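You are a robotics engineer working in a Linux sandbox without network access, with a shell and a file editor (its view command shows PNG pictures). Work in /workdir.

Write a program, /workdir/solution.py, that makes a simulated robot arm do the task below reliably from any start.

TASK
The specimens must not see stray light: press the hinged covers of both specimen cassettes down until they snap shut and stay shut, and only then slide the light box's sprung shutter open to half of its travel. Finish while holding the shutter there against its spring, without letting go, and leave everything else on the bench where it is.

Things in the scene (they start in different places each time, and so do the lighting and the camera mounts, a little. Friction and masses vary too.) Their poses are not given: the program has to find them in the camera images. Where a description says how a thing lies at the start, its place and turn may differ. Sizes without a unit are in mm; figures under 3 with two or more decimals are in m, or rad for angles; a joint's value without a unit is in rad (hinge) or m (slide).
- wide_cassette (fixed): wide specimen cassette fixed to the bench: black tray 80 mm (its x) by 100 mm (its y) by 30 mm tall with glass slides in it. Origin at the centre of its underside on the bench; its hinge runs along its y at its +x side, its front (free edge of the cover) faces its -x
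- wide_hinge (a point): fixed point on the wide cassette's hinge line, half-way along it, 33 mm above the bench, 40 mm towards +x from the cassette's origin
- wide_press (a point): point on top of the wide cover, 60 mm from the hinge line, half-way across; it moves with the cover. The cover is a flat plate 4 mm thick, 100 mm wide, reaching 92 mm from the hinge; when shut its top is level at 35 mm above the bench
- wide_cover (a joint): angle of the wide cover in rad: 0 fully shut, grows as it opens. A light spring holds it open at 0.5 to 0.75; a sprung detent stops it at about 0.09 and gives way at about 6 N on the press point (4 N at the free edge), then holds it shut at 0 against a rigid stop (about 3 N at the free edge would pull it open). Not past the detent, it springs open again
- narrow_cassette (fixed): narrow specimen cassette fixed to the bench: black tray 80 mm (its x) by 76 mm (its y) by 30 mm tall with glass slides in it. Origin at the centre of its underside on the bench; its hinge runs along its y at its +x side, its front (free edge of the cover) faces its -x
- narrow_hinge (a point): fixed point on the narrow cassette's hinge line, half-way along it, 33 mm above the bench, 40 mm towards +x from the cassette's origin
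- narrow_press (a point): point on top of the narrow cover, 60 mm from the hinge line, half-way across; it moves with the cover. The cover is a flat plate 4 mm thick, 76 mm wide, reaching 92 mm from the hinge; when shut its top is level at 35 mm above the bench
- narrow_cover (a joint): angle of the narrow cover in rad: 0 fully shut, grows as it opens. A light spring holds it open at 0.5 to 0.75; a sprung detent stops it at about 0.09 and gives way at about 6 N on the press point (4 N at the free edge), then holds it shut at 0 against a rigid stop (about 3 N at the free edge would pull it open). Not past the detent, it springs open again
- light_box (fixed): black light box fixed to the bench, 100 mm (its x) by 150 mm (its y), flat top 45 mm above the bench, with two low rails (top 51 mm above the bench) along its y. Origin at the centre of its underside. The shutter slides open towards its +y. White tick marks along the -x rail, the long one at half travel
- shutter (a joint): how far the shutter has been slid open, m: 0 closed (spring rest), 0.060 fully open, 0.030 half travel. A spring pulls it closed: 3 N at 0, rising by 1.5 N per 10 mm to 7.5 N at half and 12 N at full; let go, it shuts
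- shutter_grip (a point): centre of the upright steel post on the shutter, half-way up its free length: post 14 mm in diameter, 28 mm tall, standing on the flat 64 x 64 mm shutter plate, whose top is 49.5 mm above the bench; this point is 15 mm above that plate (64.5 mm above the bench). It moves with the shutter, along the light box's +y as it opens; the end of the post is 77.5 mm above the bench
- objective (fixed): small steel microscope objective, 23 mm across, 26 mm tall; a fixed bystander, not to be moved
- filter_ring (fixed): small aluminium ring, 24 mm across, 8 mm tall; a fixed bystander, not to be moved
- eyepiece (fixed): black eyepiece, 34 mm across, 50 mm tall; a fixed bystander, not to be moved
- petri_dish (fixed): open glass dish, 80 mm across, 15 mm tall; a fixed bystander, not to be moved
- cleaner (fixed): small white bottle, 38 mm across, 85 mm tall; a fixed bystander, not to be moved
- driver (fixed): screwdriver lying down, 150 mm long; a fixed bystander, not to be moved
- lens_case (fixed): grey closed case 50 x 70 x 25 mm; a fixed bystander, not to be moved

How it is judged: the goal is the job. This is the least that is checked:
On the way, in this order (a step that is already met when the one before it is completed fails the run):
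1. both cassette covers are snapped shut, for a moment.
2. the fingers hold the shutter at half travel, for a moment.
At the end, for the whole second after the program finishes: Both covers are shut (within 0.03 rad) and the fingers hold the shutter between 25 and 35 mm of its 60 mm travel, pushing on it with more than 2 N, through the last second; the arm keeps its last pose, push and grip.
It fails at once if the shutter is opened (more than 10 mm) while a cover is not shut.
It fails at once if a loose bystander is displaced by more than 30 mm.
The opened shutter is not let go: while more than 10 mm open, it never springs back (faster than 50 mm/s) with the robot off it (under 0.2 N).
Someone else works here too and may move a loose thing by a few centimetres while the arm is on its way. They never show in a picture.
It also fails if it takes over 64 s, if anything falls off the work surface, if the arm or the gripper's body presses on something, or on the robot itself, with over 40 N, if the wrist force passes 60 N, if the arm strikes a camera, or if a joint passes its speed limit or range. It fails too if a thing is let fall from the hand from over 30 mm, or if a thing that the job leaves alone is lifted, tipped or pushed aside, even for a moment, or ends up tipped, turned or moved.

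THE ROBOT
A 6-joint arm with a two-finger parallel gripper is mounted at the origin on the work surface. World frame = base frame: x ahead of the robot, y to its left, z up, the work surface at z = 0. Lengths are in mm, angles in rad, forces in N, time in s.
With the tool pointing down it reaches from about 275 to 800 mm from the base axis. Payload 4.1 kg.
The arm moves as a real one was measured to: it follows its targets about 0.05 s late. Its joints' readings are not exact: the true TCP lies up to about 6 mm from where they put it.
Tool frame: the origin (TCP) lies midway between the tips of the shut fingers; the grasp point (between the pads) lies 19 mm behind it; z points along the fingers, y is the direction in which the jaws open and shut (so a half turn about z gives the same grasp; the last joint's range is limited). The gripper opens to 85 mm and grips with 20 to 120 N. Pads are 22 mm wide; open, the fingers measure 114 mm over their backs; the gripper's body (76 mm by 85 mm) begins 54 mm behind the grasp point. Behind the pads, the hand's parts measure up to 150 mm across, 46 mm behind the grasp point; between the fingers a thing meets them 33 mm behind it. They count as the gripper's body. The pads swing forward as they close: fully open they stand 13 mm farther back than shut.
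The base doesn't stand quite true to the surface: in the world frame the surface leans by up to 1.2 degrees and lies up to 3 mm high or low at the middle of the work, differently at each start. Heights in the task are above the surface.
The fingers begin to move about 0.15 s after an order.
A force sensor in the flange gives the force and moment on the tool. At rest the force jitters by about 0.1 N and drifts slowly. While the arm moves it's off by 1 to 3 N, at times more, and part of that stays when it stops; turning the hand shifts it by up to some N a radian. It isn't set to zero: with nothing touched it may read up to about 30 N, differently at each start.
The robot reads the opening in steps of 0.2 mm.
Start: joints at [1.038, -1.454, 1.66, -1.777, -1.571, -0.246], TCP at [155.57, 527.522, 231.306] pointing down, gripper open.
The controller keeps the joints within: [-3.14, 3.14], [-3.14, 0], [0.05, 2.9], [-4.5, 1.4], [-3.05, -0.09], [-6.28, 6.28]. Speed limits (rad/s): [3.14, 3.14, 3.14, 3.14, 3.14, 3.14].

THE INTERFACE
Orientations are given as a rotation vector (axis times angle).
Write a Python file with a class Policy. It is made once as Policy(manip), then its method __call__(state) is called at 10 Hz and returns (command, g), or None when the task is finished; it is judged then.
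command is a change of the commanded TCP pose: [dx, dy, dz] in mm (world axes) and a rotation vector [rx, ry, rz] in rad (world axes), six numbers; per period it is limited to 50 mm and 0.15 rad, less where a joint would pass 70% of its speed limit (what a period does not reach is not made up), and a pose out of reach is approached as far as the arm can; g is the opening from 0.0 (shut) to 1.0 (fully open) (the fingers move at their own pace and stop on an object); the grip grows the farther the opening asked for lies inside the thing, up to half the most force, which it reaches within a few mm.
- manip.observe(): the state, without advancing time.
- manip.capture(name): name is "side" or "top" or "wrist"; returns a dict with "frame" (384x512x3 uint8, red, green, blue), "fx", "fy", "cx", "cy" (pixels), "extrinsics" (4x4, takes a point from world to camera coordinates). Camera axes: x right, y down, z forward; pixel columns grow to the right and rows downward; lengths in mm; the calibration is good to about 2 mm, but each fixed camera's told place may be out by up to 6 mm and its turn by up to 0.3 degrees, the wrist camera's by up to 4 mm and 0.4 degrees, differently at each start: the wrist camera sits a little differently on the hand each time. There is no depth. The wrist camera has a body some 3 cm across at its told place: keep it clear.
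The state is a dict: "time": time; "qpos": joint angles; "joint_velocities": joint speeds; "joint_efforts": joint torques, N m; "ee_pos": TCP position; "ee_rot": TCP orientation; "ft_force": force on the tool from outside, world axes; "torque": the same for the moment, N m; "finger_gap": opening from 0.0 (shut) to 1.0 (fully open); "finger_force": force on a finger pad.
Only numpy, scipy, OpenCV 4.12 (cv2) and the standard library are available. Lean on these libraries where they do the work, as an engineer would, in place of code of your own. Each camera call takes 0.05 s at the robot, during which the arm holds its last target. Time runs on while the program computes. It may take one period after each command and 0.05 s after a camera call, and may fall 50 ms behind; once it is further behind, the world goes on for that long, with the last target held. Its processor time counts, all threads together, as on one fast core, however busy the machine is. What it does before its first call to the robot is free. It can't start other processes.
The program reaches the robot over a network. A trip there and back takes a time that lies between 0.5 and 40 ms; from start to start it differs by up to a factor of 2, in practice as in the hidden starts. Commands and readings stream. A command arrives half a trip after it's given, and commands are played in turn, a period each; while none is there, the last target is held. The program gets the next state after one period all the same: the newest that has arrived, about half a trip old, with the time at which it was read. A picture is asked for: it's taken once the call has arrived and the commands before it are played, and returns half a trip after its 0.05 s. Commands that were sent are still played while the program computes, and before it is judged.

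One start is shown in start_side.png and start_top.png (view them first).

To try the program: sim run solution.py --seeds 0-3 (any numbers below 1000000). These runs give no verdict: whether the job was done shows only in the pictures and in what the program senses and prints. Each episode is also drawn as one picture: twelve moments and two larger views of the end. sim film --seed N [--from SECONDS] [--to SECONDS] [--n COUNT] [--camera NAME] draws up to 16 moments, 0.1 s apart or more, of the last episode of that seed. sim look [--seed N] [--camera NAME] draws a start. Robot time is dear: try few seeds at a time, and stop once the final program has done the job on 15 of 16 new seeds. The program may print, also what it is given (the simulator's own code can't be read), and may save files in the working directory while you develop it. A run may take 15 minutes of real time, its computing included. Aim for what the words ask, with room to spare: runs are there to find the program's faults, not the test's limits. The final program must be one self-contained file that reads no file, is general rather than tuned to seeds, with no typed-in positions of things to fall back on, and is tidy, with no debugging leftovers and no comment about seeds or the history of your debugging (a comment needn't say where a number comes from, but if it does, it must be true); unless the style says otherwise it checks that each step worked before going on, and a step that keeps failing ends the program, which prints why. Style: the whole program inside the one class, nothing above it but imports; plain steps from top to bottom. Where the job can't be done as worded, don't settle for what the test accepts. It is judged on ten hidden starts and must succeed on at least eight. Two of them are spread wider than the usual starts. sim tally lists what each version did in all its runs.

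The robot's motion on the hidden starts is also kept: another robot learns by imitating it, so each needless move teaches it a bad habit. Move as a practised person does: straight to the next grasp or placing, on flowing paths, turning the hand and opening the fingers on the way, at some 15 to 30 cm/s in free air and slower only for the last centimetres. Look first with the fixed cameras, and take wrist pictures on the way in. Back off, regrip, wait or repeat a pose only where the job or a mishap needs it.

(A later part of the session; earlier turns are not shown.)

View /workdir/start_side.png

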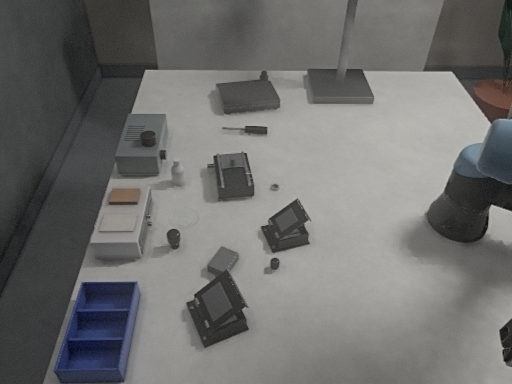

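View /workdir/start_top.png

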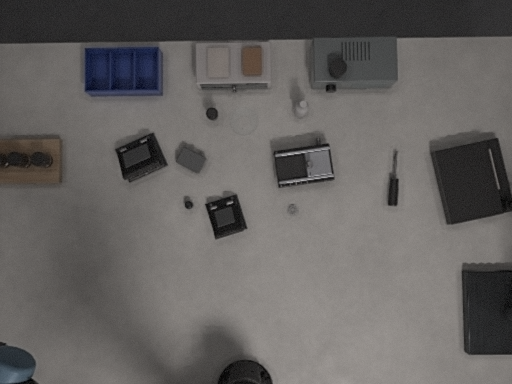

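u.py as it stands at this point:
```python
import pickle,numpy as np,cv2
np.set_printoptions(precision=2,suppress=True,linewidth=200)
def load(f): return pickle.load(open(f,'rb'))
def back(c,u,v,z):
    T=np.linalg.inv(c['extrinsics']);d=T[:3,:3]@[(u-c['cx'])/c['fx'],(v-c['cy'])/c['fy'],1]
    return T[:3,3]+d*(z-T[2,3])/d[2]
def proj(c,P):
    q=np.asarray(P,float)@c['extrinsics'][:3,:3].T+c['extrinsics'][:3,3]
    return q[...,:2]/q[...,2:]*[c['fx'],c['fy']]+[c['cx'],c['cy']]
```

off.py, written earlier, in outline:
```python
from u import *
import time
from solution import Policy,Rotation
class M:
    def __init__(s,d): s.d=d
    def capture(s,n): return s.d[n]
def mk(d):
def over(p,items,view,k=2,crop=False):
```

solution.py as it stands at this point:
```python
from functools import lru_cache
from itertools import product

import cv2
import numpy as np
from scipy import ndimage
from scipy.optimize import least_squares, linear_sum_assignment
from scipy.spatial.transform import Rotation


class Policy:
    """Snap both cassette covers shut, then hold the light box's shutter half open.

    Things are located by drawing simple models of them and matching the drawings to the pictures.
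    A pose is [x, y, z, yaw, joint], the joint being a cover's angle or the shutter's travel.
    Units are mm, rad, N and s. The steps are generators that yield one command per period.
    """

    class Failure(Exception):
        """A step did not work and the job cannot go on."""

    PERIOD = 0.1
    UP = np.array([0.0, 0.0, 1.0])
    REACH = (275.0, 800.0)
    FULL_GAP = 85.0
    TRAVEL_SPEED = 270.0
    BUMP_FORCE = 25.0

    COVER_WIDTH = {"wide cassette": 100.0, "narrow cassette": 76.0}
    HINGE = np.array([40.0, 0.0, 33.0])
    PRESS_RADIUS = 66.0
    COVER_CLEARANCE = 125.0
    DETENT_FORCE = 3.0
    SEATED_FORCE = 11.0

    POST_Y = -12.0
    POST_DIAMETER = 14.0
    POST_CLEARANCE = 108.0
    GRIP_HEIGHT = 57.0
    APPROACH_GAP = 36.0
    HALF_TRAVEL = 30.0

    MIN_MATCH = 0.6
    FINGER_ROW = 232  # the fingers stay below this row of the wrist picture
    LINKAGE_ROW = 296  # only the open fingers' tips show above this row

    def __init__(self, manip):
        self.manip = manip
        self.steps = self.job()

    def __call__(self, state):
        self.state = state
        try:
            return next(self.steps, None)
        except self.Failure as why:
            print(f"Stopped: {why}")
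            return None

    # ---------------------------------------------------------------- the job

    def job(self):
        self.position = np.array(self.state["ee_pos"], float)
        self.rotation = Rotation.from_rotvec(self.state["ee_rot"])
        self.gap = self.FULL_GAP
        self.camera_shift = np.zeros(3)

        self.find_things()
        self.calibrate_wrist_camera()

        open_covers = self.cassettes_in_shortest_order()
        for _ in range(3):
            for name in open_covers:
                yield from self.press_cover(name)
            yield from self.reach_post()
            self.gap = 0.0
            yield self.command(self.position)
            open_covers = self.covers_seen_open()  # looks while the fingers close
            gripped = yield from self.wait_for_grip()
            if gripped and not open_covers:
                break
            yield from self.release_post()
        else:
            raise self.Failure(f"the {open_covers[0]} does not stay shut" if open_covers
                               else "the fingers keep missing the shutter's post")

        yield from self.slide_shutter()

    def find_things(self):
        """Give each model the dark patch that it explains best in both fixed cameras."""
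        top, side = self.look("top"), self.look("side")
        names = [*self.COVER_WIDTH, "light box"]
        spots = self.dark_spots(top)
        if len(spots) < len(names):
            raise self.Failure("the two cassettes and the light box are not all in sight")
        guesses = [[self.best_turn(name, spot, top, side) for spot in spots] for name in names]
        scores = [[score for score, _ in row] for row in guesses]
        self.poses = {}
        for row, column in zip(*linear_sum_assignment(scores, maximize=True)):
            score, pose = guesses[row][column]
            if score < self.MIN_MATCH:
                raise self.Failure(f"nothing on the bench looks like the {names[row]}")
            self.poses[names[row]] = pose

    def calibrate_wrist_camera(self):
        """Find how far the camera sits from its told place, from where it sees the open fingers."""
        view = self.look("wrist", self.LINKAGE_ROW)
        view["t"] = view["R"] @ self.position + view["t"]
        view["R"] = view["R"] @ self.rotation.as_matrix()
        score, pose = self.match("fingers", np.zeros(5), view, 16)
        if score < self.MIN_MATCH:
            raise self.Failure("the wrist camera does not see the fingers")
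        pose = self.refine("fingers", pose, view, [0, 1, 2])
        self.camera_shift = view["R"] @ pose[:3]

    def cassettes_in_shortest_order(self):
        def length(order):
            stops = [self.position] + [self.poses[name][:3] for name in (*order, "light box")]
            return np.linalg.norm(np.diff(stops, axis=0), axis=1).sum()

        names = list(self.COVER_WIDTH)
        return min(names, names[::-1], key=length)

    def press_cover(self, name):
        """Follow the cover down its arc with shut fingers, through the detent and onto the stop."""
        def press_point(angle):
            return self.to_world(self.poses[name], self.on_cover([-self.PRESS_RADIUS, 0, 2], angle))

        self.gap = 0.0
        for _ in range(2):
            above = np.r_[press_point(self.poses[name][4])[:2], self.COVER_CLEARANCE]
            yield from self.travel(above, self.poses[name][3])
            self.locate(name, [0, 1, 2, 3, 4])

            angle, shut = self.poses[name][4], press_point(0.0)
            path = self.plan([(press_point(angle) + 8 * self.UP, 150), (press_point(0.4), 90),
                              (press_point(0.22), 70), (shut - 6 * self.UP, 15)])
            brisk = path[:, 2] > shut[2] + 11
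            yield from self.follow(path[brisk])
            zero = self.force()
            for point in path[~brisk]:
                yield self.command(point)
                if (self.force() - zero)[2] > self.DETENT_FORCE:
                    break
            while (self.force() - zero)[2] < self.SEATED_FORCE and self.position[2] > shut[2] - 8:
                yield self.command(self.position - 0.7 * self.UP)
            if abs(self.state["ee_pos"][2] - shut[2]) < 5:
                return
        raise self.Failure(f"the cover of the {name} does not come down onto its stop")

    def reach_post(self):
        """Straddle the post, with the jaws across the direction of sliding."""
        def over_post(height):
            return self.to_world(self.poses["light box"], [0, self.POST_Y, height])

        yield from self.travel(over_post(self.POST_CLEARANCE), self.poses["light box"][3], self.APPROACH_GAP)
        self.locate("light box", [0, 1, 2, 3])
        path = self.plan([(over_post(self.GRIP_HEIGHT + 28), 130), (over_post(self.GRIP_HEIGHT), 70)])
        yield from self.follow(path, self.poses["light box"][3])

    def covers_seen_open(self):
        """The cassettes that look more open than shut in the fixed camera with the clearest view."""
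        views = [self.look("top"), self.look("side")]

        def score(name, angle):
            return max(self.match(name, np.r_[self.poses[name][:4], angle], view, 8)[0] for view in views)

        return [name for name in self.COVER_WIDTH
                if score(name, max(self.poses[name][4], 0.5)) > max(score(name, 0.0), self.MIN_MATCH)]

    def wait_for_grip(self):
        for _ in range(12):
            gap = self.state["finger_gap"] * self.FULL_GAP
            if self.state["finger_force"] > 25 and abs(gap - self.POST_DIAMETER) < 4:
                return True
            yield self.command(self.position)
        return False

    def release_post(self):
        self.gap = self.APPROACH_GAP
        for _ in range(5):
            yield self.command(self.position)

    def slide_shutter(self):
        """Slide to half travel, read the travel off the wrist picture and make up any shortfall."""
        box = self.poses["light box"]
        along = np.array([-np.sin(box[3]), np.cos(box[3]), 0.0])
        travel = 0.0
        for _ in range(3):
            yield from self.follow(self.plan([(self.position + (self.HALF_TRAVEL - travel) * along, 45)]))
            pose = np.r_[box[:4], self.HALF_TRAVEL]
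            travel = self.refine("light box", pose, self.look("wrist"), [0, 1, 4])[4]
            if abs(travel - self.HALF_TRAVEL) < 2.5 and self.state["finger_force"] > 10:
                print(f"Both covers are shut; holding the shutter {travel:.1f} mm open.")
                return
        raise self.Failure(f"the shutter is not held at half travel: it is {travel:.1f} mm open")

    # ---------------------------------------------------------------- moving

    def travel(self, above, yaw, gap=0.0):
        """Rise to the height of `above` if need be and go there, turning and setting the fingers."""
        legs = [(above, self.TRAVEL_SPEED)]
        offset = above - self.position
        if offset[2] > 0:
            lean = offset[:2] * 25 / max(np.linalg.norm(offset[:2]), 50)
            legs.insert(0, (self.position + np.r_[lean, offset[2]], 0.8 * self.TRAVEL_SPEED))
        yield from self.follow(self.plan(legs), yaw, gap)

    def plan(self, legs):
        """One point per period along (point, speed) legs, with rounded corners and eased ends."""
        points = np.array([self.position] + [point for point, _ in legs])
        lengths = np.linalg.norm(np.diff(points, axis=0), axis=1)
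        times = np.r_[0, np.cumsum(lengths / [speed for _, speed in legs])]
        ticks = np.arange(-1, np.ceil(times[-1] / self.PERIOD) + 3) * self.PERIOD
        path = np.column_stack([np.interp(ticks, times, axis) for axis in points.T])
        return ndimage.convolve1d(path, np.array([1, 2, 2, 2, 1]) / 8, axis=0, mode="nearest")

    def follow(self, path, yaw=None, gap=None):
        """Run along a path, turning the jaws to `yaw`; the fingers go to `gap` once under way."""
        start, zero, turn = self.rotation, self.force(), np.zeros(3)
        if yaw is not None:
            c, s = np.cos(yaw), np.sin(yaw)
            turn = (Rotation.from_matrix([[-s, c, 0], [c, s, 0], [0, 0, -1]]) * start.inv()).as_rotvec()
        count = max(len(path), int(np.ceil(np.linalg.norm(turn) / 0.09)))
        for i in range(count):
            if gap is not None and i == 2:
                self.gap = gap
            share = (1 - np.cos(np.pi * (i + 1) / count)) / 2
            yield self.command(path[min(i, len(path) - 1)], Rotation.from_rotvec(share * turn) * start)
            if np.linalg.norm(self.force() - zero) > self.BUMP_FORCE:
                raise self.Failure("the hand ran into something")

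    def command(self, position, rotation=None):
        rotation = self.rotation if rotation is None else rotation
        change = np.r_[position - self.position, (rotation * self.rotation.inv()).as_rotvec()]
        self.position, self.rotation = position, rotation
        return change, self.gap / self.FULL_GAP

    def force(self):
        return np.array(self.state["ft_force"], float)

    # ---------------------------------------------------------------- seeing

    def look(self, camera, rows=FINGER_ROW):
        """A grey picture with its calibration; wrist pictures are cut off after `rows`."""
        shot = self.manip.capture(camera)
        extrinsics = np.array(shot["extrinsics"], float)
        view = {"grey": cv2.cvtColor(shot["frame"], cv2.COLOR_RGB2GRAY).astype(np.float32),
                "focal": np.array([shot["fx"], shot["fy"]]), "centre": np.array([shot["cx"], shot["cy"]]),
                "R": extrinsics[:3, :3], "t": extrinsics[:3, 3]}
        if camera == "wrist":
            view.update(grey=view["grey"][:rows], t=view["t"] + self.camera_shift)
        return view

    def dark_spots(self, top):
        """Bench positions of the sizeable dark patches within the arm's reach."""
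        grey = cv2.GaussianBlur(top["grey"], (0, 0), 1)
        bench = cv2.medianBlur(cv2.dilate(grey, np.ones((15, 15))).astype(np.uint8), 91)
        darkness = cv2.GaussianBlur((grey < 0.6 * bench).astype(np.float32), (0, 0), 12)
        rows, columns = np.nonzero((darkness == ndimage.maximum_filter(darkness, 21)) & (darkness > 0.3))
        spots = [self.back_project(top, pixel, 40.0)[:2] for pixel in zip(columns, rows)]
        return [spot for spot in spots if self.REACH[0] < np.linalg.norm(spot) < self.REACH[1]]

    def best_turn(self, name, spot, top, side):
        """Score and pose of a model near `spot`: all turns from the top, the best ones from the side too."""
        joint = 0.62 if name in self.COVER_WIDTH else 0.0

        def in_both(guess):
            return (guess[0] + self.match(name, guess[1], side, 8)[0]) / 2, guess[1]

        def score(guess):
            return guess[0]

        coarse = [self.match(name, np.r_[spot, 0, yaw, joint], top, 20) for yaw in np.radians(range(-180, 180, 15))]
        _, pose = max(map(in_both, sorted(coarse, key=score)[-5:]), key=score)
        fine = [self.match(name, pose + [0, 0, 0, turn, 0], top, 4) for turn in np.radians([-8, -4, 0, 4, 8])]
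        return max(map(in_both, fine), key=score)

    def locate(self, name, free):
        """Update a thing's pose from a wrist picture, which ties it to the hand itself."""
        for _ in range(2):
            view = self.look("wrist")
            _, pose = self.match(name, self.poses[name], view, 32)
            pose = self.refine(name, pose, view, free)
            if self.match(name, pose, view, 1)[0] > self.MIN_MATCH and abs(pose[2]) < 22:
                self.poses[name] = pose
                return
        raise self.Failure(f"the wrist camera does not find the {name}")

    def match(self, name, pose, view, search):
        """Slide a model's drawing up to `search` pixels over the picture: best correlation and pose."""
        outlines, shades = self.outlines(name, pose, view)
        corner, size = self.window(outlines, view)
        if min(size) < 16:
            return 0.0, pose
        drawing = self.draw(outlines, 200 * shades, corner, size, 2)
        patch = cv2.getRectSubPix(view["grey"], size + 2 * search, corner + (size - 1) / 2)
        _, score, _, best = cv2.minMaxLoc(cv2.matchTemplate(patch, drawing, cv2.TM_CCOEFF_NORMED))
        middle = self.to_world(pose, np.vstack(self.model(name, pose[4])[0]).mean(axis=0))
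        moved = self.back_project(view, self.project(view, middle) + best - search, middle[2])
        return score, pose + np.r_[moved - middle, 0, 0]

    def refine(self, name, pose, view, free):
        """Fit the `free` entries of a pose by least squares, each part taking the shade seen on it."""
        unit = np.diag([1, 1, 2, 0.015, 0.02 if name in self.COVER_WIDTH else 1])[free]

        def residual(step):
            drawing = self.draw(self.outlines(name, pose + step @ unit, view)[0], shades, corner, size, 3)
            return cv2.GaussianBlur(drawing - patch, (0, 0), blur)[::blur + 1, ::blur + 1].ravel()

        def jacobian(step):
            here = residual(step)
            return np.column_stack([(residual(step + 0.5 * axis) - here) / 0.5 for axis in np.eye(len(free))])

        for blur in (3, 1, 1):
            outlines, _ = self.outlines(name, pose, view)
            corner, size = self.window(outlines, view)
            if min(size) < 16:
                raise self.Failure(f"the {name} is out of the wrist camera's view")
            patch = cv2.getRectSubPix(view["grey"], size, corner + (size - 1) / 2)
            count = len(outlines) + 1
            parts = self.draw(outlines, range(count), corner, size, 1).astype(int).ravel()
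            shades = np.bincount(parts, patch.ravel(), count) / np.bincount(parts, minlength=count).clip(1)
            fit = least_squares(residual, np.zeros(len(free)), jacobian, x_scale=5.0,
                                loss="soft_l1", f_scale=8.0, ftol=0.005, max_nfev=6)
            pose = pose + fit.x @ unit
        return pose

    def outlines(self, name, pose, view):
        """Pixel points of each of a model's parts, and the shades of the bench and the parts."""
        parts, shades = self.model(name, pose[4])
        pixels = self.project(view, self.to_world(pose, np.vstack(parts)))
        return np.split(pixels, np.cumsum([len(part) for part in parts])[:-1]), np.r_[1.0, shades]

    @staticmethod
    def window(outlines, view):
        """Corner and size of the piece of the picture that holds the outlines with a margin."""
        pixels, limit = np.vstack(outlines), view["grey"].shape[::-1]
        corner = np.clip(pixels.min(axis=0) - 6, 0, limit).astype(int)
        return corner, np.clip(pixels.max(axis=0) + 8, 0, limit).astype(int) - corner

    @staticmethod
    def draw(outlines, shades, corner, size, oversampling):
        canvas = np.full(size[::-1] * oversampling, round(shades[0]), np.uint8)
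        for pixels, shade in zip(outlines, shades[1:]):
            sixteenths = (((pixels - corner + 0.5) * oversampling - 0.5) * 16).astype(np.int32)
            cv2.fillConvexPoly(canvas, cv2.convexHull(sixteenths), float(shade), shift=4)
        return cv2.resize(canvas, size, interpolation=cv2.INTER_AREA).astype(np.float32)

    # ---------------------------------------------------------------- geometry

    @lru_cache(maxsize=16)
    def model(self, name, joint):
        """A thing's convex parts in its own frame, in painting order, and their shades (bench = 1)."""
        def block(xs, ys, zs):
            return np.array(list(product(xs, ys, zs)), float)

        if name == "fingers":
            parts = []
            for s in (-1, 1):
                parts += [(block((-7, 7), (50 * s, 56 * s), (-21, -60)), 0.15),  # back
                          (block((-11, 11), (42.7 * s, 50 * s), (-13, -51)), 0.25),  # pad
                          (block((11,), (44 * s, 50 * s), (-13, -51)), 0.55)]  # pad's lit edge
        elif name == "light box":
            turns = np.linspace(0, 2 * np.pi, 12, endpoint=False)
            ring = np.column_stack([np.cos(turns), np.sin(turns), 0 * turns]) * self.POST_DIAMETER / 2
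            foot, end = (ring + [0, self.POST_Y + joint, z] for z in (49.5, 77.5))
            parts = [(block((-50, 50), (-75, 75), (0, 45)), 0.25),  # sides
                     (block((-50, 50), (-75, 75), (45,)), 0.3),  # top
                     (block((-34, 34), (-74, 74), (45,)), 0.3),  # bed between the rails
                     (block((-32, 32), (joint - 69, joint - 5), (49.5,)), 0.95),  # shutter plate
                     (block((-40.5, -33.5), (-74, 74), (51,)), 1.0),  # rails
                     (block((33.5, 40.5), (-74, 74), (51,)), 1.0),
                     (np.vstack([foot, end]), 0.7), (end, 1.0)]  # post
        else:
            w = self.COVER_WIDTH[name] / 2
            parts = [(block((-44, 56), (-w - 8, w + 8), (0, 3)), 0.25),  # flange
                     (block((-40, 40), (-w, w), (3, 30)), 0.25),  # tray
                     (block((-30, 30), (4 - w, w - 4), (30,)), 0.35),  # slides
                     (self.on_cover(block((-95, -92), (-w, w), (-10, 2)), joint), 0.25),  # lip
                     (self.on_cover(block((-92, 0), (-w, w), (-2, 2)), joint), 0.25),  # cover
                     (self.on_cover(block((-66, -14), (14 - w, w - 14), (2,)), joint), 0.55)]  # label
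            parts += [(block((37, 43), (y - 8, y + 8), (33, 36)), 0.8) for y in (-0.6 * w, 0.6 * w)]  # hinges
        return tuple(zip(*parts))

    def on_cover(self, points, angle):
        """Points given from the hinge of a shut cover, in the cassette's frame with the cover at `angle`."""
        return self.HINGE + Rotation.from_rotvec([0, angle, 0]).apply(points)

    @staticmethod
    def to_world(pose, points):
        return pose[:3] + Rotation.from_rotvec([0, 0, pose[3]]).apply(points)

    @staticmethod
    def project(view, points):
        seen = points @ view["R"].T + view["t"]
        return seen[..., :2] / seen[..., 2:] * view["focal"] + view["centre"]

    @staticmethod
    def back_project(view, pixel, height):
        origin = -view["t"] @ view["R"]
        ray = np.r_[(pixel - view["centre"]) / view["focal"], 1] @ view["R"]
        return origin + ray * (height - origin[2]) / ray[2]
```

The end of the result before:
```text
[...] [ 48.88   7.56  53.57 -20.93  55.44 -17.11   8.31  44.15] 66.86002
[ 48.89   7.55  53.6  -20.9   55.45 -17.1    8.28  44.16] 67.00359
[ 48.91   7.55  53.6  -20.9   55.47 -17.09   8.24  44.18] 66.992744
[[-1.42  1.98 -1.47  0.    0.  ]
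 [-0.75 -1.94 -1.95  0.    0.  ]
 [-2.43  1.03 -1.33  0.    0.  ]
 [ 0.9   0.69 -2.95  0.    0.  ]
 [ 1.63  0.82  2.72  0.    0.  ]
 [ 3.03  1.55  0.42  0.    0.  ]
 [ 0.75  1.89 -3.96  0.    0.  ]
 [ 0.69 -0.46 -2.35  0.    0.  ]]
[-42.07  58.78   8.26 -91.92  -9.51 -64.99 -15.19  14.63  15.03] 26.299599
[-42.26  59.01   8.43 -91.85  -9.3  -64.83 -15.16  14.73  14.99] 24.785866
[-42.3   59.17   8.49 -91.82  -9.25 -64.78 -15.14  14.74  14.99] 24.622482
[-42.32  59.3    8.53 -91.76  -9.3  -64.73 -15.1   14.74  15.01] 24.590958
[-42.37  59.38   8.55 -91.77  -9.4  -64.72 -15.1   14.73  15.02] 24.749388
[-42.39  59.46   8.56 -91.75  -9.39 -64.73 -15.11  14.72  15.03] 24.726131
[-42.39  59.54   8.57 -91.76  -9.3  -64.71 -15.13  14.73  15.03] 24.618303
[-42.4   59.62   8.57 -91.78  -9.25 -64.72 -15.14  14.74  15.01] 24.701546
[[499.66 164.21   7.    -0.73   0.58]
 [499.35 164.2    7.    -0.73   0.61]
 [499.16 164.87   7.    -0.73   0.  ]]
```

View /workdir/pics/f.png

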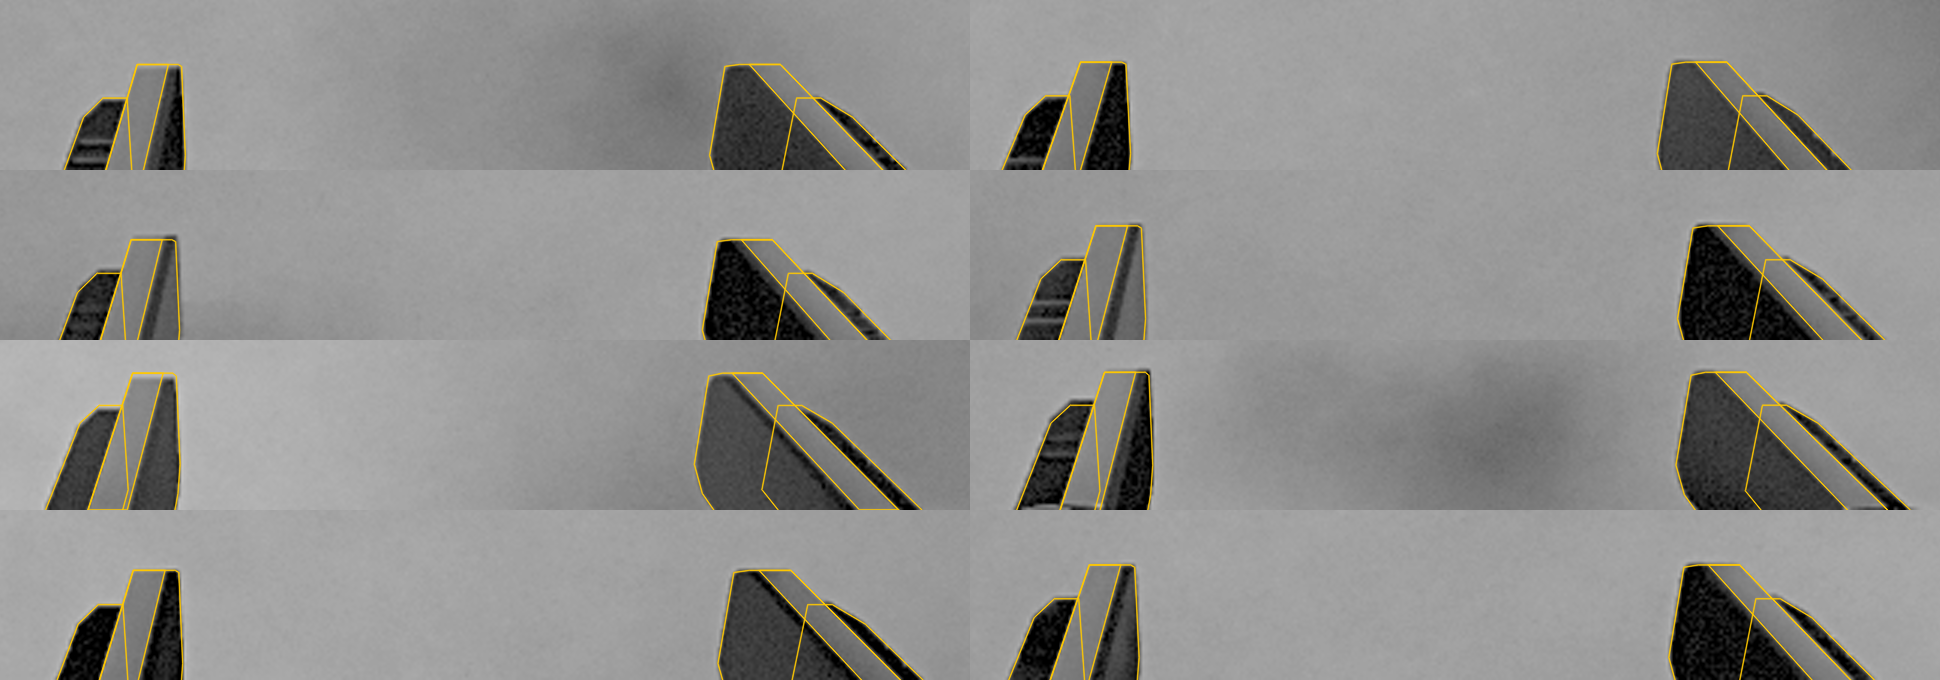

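```bash
cd /workdir; python3 - <<'E'
s=open('solution.py').read()
a=s.index("                parts += [(block((-7, 7)");b=s.index('        elif name == "light box"')
s=s[:a]+'''                back = [block((-7.5, 7.5), (50 * s, 53.6 * s), (-21,)),
                        block((-7.5, 7.5), (50 * s, 55.5 * s), (-26, -60))]
                pad = [block((-8.3, 8.3), (42.7 * s, 49 * s), (-13,)),
                       block((-11, 11), (42.7 * s, 49 * s), (-17, -51))]
                bright_edge = block((11,), (44.2 * s, 49 * s), (-17, -51))
                parts += [(np.vstack(back), 0.15), (np.vstack(pad), 0.25), (bright_edge, 0.55)]
'''+s[b:]
s=s.replace("LINKAGE_ROW = 296","LINKAGE_ROW = 290").replace("(-44, 56), (-w - 8, w + 8)","(-42.4, 59.5), (-w - 8.5, w + 8.5)").replace("(-95, -92), (-w, w), (-10, 2)","(-92, -89), (-w, w), (-9.3, 2)").replace("block((-92, 0)","block((-89, 0)").replace("(-66, -14), (14 - w, w - 14)","(-65, -15), (15 - w, w - 15)").replace("(-0.6 * w, 0.6 * w)","(15 - w, w - 15)")
open('solution.py','w').write(s)
E
cat > wrap.txt <<'E'


import pickle, time
np.set_printoptions(precision=2,suppress=True,linewidth=200)
Base=Policy
class Rec:
    def __init__(s,m): s.m=m;s.shots=[]
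    def capture(s,n): c=s.m.capture(n);s.shots.append((n,c));return c
    def observe(s): return s.m.observe()
class Policy(Base):
    def __init__(s,m): super().__init__(Rec(m));s.log=[];s.ev=[]
    def __call__(s,st):
        r=super().__call__(st);s.log.append((st,s.position.copy(),s.gap))
        if r is None:
            f='/workdir/data/r_%d.pkl'%time.time_ns();print('FILE',f)
            pickle.dump(dict(shots=s.manip.shots,log=s.log,ev=s.ev,shift=s.camera_shift),open(f,'wb'))
        return r
    def locate(s,n,fr):
        a=s.poses[n].copy();super().locate(n,fr);print('%.1f'%s.state['time'],n,s.poses[n],'change',s.poses[n]-a);s.ev.append(('loc',n,a,s.poses[n].copy(),len(s.manip.shots)-1))
    def press_cover(s,n):
        yield from super().press_cover(n)
        print('   stop - seen %.1f'%(s.state['ee_pos'][2]-35-s.poses[n][2]));s.ev.append(('stop',n,s.state['ee_pos'][2]))
    def covers_seen_open(s):
        s.f0=s.force();r=super().covers_seen_open();print('   open:',r);return r
    def slide_shutter(s):
        R=Rotation.from_rotvec([0,0,-s.poses['light box'][3]]);p=s.state['ee_pos'].copy();print('   grip force',R.apply(s.force()-s.f0),'gap %.1f'%(s.state['finger_gap']*85))
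        yield from super().slide_shutter()
        print('   end force',R.apply(s.force()-s.f0),'moved',R.apply(s.state['ee_pos']-p),'pad %.0f'%s.state['finger_force'])
E
cat > go.sh <<'E'
cat solution.py wrap.txt ${2:-/dev/null} > dev.py; sim run dev.py --seeds $1 | tee out.txt | grep -v FILE
awk '/^seed [0-9]+:/{s=$2+0} /FILE/{system("mv "$2" data/run'$3'"s".pkl")}' out.txt
E
cat > tr.py <<'E'
from u import *
import sys
L=load(f'data/run{sys.argv[1]}.pkl')['log'];f0=L[0][0]['ft_force'];q=L[0][0]
for st,p,g in L:
    print('%.2f'%st['time'],st['ee_pos'].round(1),'v%4.0f'%(np.linalg.norm(st['ee_pos']-q['ee_pos'])/max(st['time']-q['time'],.01)),(st['ft_force']-f0).round(1),'%.1f %.0f'%(st['finger_gap']*85,st['finger_force']));q=st
E
bash go.sh 0-1; python3 tr.py 1
```

```text
seed 0: ran (15.75 s, 0.42 s of it while the program computed)
  peaks (forces smoothed over 0.04 s; joint_speed as a share of its limit): {'wrist_N': 16.3, 'joint_speed': 0.18}
  printed:
    2.9 narrow cassette [499.52 164.81   8.72  -0.73   0.62] change [-3.59 -6.76  8.72 -0.02 -0.  ]
       stop - seen -1.7
    7.9 wide cassette [ 582.5  -302.76    2.67   -0.7     0.53] change [-4.91 -5.08  2.67  0.02 -0.09]
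       stop - seen -0.5
    11.8 light box [496.17 -72.34   1.97  -0.07   0.  ] change [-5.22 -5.02  1.97 -0.    0.  ]
       open: []
       grip force [-0.66  0.37  2.5 ] gap 12.1
    Both covers are shut; holding the shutter 30.0 mm open.
       end force [-2.51 -7.83  4.85] moved [ 0.04 28.97  0.19] pad 61
seed 1: ran (15.19 s, 0.53 s of it while the program computed)
  peaks (forces smoothed over 0.04 s; joint_speed as a share of its limit): {'wrist_N': 17.08, 'joint_speed': 0.23}
  printed:
    2.9 narrow cassette [506.96 208.31   0.7   -0.45   0.56] change [  9.69 -13.12   0.7    0.    -0.06]
       stop - seen 1.9
    7.1 wide cassette [568.99 -82.21   1.73  -0.19   0.63] change [  7.25 -13.14   1.73  -0.     0.01]
       stop - seen 0.1
    11.1 light box [ 461.24 -342.64   -0.42   -0.1     0.  ] change [  4.83 -12.03  -0.42  -0.03   0.  ]
       open: []
       grip force [0.74 0.78 2.41] gap 12.1
    Both covers are shut; holding the shutter 30.0 mm open.
       end force [ 5.4  -7.66 -6.12] moved [ 0.02 29.17 -0.08] pad 61
seed 0 drawn, picture: /workdir/pics/film_11_0.png
seed 1 drawn, picture: /workdir/pics/film_11_1.png
2 run
0.00 [155.6 527.5 231.3] v   0 [0. 0. 0.] 85.1 0
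0.82 [156.7 526.5 230.9] v   2 [-0.3  0.9 -0.3] 85.1 0
0.92 [161.5 522.2 229.4] v  66 [-0.7  0.9 -0. ] 80.6 0
1.02 [171.2 513.4 226.3] v 135 [-0.  -0.2  0.6] 67.2 0
1.12 [185.8 500.2 221.6] v 203 [-0.8  0.3 -0.3] 52.7 0
1.22 [204.1 483.6 215.8] v 253 [-0.2  0.7 -0. ] 37.4 0
1.32 [223.5 465.9 209.5] v 271 [0.  0.1 1.3] 21.5 0
1.42 [243.  448.2 203.2] v 271 [ 0.8  0.5 -0.2] 5.9 0
1.52 [262.4 430.5 197. ] v 270 [ 0.1 -0.4  0.5] 0.0 0
1.62 [281.9 412.8 190.7] v 270 [-1.1  2.2 -1.1] 0.0 0
1.72 [301.3 395.2 184.5] v 270 [-1.  -0.  -0.4] 0.0 0
1.82 [320.7 377.5 178.2] v 270 [-0.1  1.3  0.8] 0.0 0
1.92 [340.1 359.8 172. ] v 270 [-0.1  0.4  1. ] 0.0 0
2.02 [359.6 342.2 165.7] v 270 [-0.7  0.4 -0.6] 0.0 0
2.12 [379.  324.5 159.5] v 270 [-0.9  0.6 -0.5] 0.0 0
2.22 [398.4 306.8 153.2] v 270 [ 0.7  0.4 -0.9] 0.0 0
2.32 [417.8 289.1 147. ] v 270 [0.7 0.7 0.7] 0.0 0
2.42 [437.3 271.5 140.7] v 270 [-0.4 -1.   1. ] 0.0 0
2.52 [455.5 254.8 134.8] v 255 [-0.5  0.4  1.5] 0.0 0
2.62 [470.2 241.3 130. ] v 205 [0.6 0.2 1.2] 0.0 0
2.72 [479.9 232.4 126.8] v 136 [-0.1 -0.5  0.1] 0.0 0
2.82 [484.8 227.8 125.3] v  69 [-0.6 -0.2  0.3] 0.0 0
2.92 [486.1 226.8 124.9] v  17 [-0.6  0.   0.1] 0.0 0
3.08 [486.2 226.7 124.2] v   4 [-0.7 -0.   0.1] 0.0 0
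3.18 [486.8 225.8 120.7] v  37 [-0.5  0.   0.2] 0.0 0
3.28 [488.  224.  113.6] v  75 [-0.1  0.4  0. ] 0.0 0
3.38 [489.5 221.5 103.1] v 109 [-0.6 -1.   0.1] 0.0 0
3.48 [490.7 218.9  90.7] v 128 [ 0.3  0.1 -0.4] 0.0 0
3.58 [490.9 217.2  78.7] v 120 [-0.7 -0.2 -0.9] 0.0 0
3.68 [490.1 216.8  68.7] v 101 [-0.4 -0.1 -1. ] 0.0 0
3.78 [488.5 217.3  60.8] v  80 [-0.2  0.5  0.7] 0.0 0
3.88 [486.9 218.   54.8] v  63 [-0.7 -0.1  0.8] 0.0 0
3.98 [485.9 218.6  50.7] v  43 [-0.4 -0.1  0.5] -0.0 0
4.08 [485.4 218.8  48. ] v  27 [ 0.2 -0.   0.2] -0.0 0
4.18 [485.1 218.9  46.2] v  18 [-0.1 -0.4  0.7] -0.0 0
4.28 [485.  219.   44.8] v  15 [-0.7  0.   0.6] 0.0 0
4.38 [484.9 219.1  43.3] v  14 [-2.7 -0.2  5.9] 0.0 3
4.48 [484.9 219.2  42.4] v   9 [-4.2 -0.9  7.8] 0.0 4
4.58 [484.7 219.2  41.7] v   7 [-3.9 -0.7  6.7] 0.0 3
4.68 [484.7 219.2  41. ] v   8 [-3.6 -0.3  4.5] 0.0 2
4.78 [484.6 219.2  40.1] v   8 [-3.2  0.1  3.3] 0.0 2
4.88 [484.6 219.2  39.4] v   7 [-1.9 -0.   2.2] 0.0 1
4.98 [484.7 219.2  38.6] v   8 [-1.2 -0.6  1.2] 0.0 0
5.08 [484.8 219.2  38. ] v   7 [-1.2  0.2  2.7] 0.0 1
5.18 [484.8 219.2  37.6] v   4 [-6.7 -1.  14.5] 0.0 7
5.28 [484.8 218.8  38.3] v   8 [-0.6 -0.1 -0.4] 0.0 0
5.38 [484.9 217.3  43. ] v  50 [-0.7 -0.4 -1.1] 0.0 0
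5.48 [485.6 214.5  53.3] v 107 [-0.4  0.4 -0.4] 0.0 0
5.58 [486.6 210.2  68.9] v 162 [ 0.2  0.3 -0.8] 0.0 0
5.68 [488.2 203.9  87.6] v 198 [-0.1  0.5 -1. ] 0.0 0
5.78 [490.6 194.1 104.5] v 197 [ 0.1  0.6 -0.7] 0.0 0
5.88 [494.  179.3 116.3] v 191 [-0.4  0.7 -0.2] 0.0 0
5.98 [498.5 159.5 122.8] v 214 [-2.  -0.6 -0.3] 0.0 0
6.08 [504.  135.3 125. ] v 249 [ 1.3 -0.3  0.8] 0.0 0
6.18 [509.8 109.2 125.1] v 267 [0.2 0.7 0.3] 0.0 0
6.28 [515.7  82.8 125. ] v 270 [ 0.3  0.5 -0.1] 0.0 0
6.38 [521.7  56.5 125. ] v 270 [-0.5  0.9 -0.2] 0.0 0
6.48 [527.7  30.1 125. ] v 270 [ 0.3  0.1 -0.9] 0.0 0
6.58 [533.6   3.8 125. ] v 270 [-0.5  0.6  0.9] 0.0 0
6.68 [539.3 -21.3 125. ] v 257 [-0.9 -0.8 -0.2] 0.0 0
6.78 [543.9 -42.1 125. ] v 213 [-0.6  1.  -0.6] 0.0 0
6.88 [547.1 -56.5 125. ] v 148 [ 0.8  0.4 -0.4] 0.0 0
6.98 [548.8 -64.2 125. ] v  79 [ 0.5  0.3 -0.1] 0.0 0
7.08 [549.4 -66.6 125. ] v  25 [0.4 0.1 0.1] 0.0 0
7.24 [549.6 -67.  124.2] v   6 [ 0.2  0.2 -0.3] 0.0 0
7.34 [550.3 -68.1 120.9] v  35 [-0.1  0.5  0.5] 0.0 0
7.44 [551.6 -70.3 113.8] v  75 [-0.1  1.   0.7] 0.0 0
7.54 [553.3 -73.3 103.7] v 107 [-0.3  0.5  0.4] 0.0 0
7.64 [554.2 -76.2  91.8] v 122 [-0.   0.1  0.6] 0.0 0
7.74 [553.8 -78.1  80.5] v 115 [ 0.2 -0.4  1.8] 0.0 0
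7.84 [552.2 -78.7  71.1] v  96 [-0.3  1.4  0.9] 0.0 0
7.94 [549.8 -78.5  63.2] v  82 [0.8 0.1 1.7] 0.0 0
8.04 [547.6 -78.   57.1] v  65 [-0.6  0.4  0.8] 0.0 0
8.14 [546.3 -77.8  52.7] v  46 [0.9 0.5 1.1] -0.0 0
8.24 [545.6 -77.6  49.7] v  31 [0.8 0.4 0.4] -0.0 0
8.34 [545.2 -77.6  47.7] v  20 [ 1.  -0.5  0.8] -0.0 0
8.44 [545.  -77.5  46.2] v  16 [-0.2  0.2  0.7] 0.0 0
8.54 [544.8 -77.5  44.7] v  15 [-0.6  0.4  0.8] 0.0 0
8.64 [544.7 -77.5  43.2] v  15 [-1.3  0.4  3. ] 0.0 1
8.74 [544.6 -77.5  42. ] v  12 [-3.8  1.   8.5] 0.0 4
8.84 [544.5 -77.4  40.7] v  13 [-2.6  0.5  5.3] 0.0 2
8.94 [544.4 -77.4  40. ] v   8 [-3.1  0.5  3.9] 0.0 2
9.04 [544.4 -77.4  39.2] v   8 [-1.7  0.3  2.1] 0.0 1
9.14 [544.4 -77.4  38.5] v   7 [-0.9  0.1  1.6] 0.0 1
9.24 [544.5 -77.4  37.8] v   7 [0.5 0.6 0.5] 0.0 0
9.34 [544.5 -77.4  37.2] v   6 [-2.8  1.4  7. ] 0.0 3
9.44 [544.6 -77.5  36.8] v   4 [-7.3  2.7 15.9] 0.0 8
9.54 [544.4 -77.7  37.6] v   8 [ 0.4  0.9 -0.1] 0.0 0
9.64 [543.6 -79.3  42. ] v  48 [ 0.3  0.2 -0.7] 0.0 0
9.74 [542.5 -82.7  52.1] v 107 [0.9 0.3 0.2] 0.0 0
9.84 [540.8 -88.2  66.9] v 159 [0.8 0.2 0.5] 4.6 0
9.94 [537.9 -97.4  83.2] v 189 [ 0.6  0.6 -0.7] 19.5 0
10.04 [ 533.5 -111.1   96.4] v 195 [2.  0.5 0.9] 34.3 0
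10.14 [ 527.3 -129.4  104.3] v 209 [ 1.9 -0.   1.1] 36.0 0
10.24 [ 519.8 -152.   107.6] v 240 [1.  0.7 1.6] 36.0 0
10.34 [ 511.3 -177.   108.2] v 264 [ 2.1 -0.5  0.4] 36.0 0
10.44 [ 502.7 -202.6  108.1] v 270 [0.7 0.5 1.5] 36.0 0
10.54 [ 494.1 -228.2  108. ] v 271 [ 0.6 -0.1 -1.3] 36.0 0
10.64 [ 485.5 -253.8  108.1] v 270 [ 1.  -0.  -0.7] 36.0 0
10.74 [ 476.9 -279.3  108. ] v 269 [ 0.8  1.1 -0.5] 36.0 0
10.84 [ 468.9 -303.3  108.1] v 253 [-0.3  1.7  0.7] 36.0 0
10.94 [ 462.4 -322.4  108. ] v 202 [1.  1.7 1.1] 36.0 0
11.04 [ 458.1 -335.1  108. ] v 133 [-0.   0.2  0.5] 36.0 0
11.14 [ 455.9 -341.3  107.9] v  66 [ 0.8  0.6 -0.5] 36.0 0
11.31 [ 455.7 -343.   107.3] v  11 [0.7 1.  0.2] 36.0 0
11.41 [ 456.3 -344.5  104.6] v  31 [ 1.1  1.  -0.4] 36.0 0
11.51 [ 457.3 -347.    99.2] v  61 [ 1.2  0.3 -0.4] 36.0 0
11.61 [ 458.4 -350.    91.7] v  82 [-0.1  0.8 -0. ] 36.0 0
11.71 [ 459.4 -352.6   83. ] v  91 [ 0.6 -0.  -0.2] 36.0 0
11.81 [ 459.8 -354.1   74.7] v  85 [0.6 0.7 0. ] 36.0 0
11.91 [ 460.1 -354.6   67.9] v  68 [0.5 1.1 0.6] 36.0 0
12.01 [ 460.1 -354.6   62.5] v  54 [ 1.5 -0.1 -0.1] 36.0 0
12.11 [ 460.  -354.5   58.9] v  37 [ 0.7  0.7 -0.4] 36.0 0
12.21 [ 460.  -354.5   57. ] v  18 [0.7 0.9 0.3] 36.0 0
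12.31 [ 460.  -354.6   56.5] v   5 [0.6 0.8 0.3] 36.0 0
12.41 [ 460.1 -354.6   56.6] v   0 [0.4 0.6 0.5] 36.0 0
12.63 [ 460.1 -354.6   56.6] v   0 [4.1 1.  5.2] 12.9 24
12.73 [ 460.2 -354.6   56.8] v   2 [1.3 1.4 2.9] 12.1 62
12.83 [ 460.2 -354.5   56.8] v   2 [ 2.2 -2.   0.5] 12.1 61
12.93 [ 460.3 -353.6   56.8] v   9 [ 3.2 -2.9 -0.1] 12.1 61
13.03 [ 460.5 -351.4   56.8] v  22 [ 3.  -3.8 -0.2] 12.1 61
13.13 [ 460.8 -348.1   56.7] v  34 [ 3.4 -3.9 -0.8] 12.1 61
13.23 [ 461.2 -343.9   56.7] v  42 [ 3.9 -4.7 -2.5] 12.1 61
13.33 [ 461.7 -339.4   56.7] v  45 [ 4.1 -5.3 -3.4] 12.1 61
13.43 [ 462.1 -335.1   56.6] v  43 [ 3.6 -6.1 -4. ] 12.1 61
13.53 [ 462.5 -331.2   56.7] v  39 [ 4.1 -6.7 -4.6] 12.1 61
13.63 [ 462.8 -328.2   56.7] v  30 [ 4.5 -7.5 -5.1] 12.1 61
13.73 [ 463.  -326.4   56.7] v  19 [ 4.5 -7.1 -5.2] 12.1 61
13.83 [ 463.  -325.6   56.7] v   8 [ 5.1 -7.5 -5.6] 12.1 61
```

View /workdir/pics/film_11_1.png

```bash
cd /workdir; cat > chk.py <<'E'
from off import *
import sys
B=[]
for s in sys.argv[1:]:
    d=load(f'data/run{s}.pkl');S=d['shots'];last={n:c for n,c in S};last['state']=d['log'][0][0];p=mk(last);p.camera_shift=d['shift']
    p.poses={e[1]:e[3] for e in d['ev'] if e[0]=='loc'};v=p.look('wrist');b=p.poses['light box']
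    F=[p.refine('light box',np.r_[b[:4],t],v,[0,1,4]) for t in(22,26,30,34,38)];print(s,'travel by start value',np.array(F)[:,4],F[2]-b)
    B.append(over(p,[('light box',F[2])],p.look('wrist',384),2.5)[100:800,300:1150])
    V=[p.look('top'),p.look('side')]
    for n in p.COVER_WIDTH: print('  ',n,'open',np.round([p.match(n,p.poses[n],x,8)[0] for x in V],2),'shut',np.round([p.match(n,np.r_[p.poses[n][:4],0],x,8)[0] for x in V],2))
    p.manip.d=dict(S[:3]);V=[p.look('top'),p.look('side')]
    for n in p.COVER_WIDTH: print('   at start',n,'open',np.round([p.match(n,p.poses[n],x,8)[0] for x in V],2),'shut',np.round([p.match(n,np.r_[p.poses[n][:4],0],x,8)[0] for x in V],2))
grid(B,2,'pics/b.png')
E
python3 chk.py 0 1
```

View /workdir/pics/b.png

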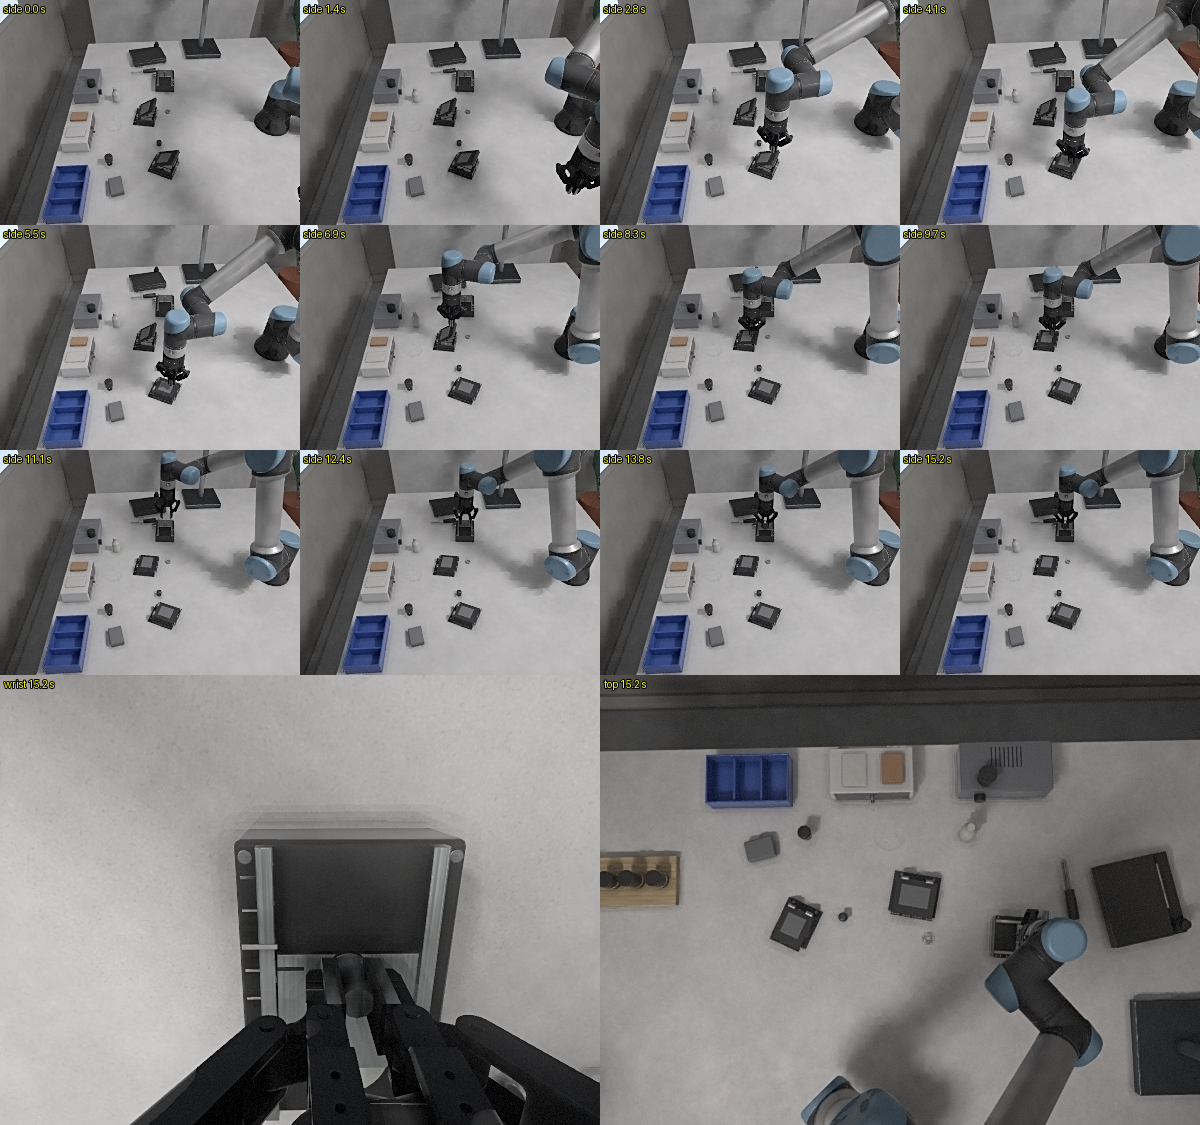

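```text
0 travel by start value [22.   26.   30.   35.62 37.2 ] [ 0.42  0.85  0.    0.   30.  ]
   wide cassette open [0.86 0.55] shut [0.88 0.61]
   narrow cassette open [0.86 0.8 ] shut [0.89 0.91]
   at start wide cassette open [0.94 0.91] shut [0.9  0.81]
   at start narrow cassette open [0.92 0.92] shut [0.87 0.79]
1 travel by start value [22.   26.   30.   44.48 45.61] [ 0.18  1.23  0.    0.   30.  ]
   wide cassette open [0.9  0.79] shut [0.94 0.95]
   narrow cassette open [0.9 0.8] shut [0.95 0.96]
   at start wide cassette open [0.91 0.94] shut [0.86 0.78]
   at start narrow cassette open [0.95 0.93] shut [0.89 0.78]
```

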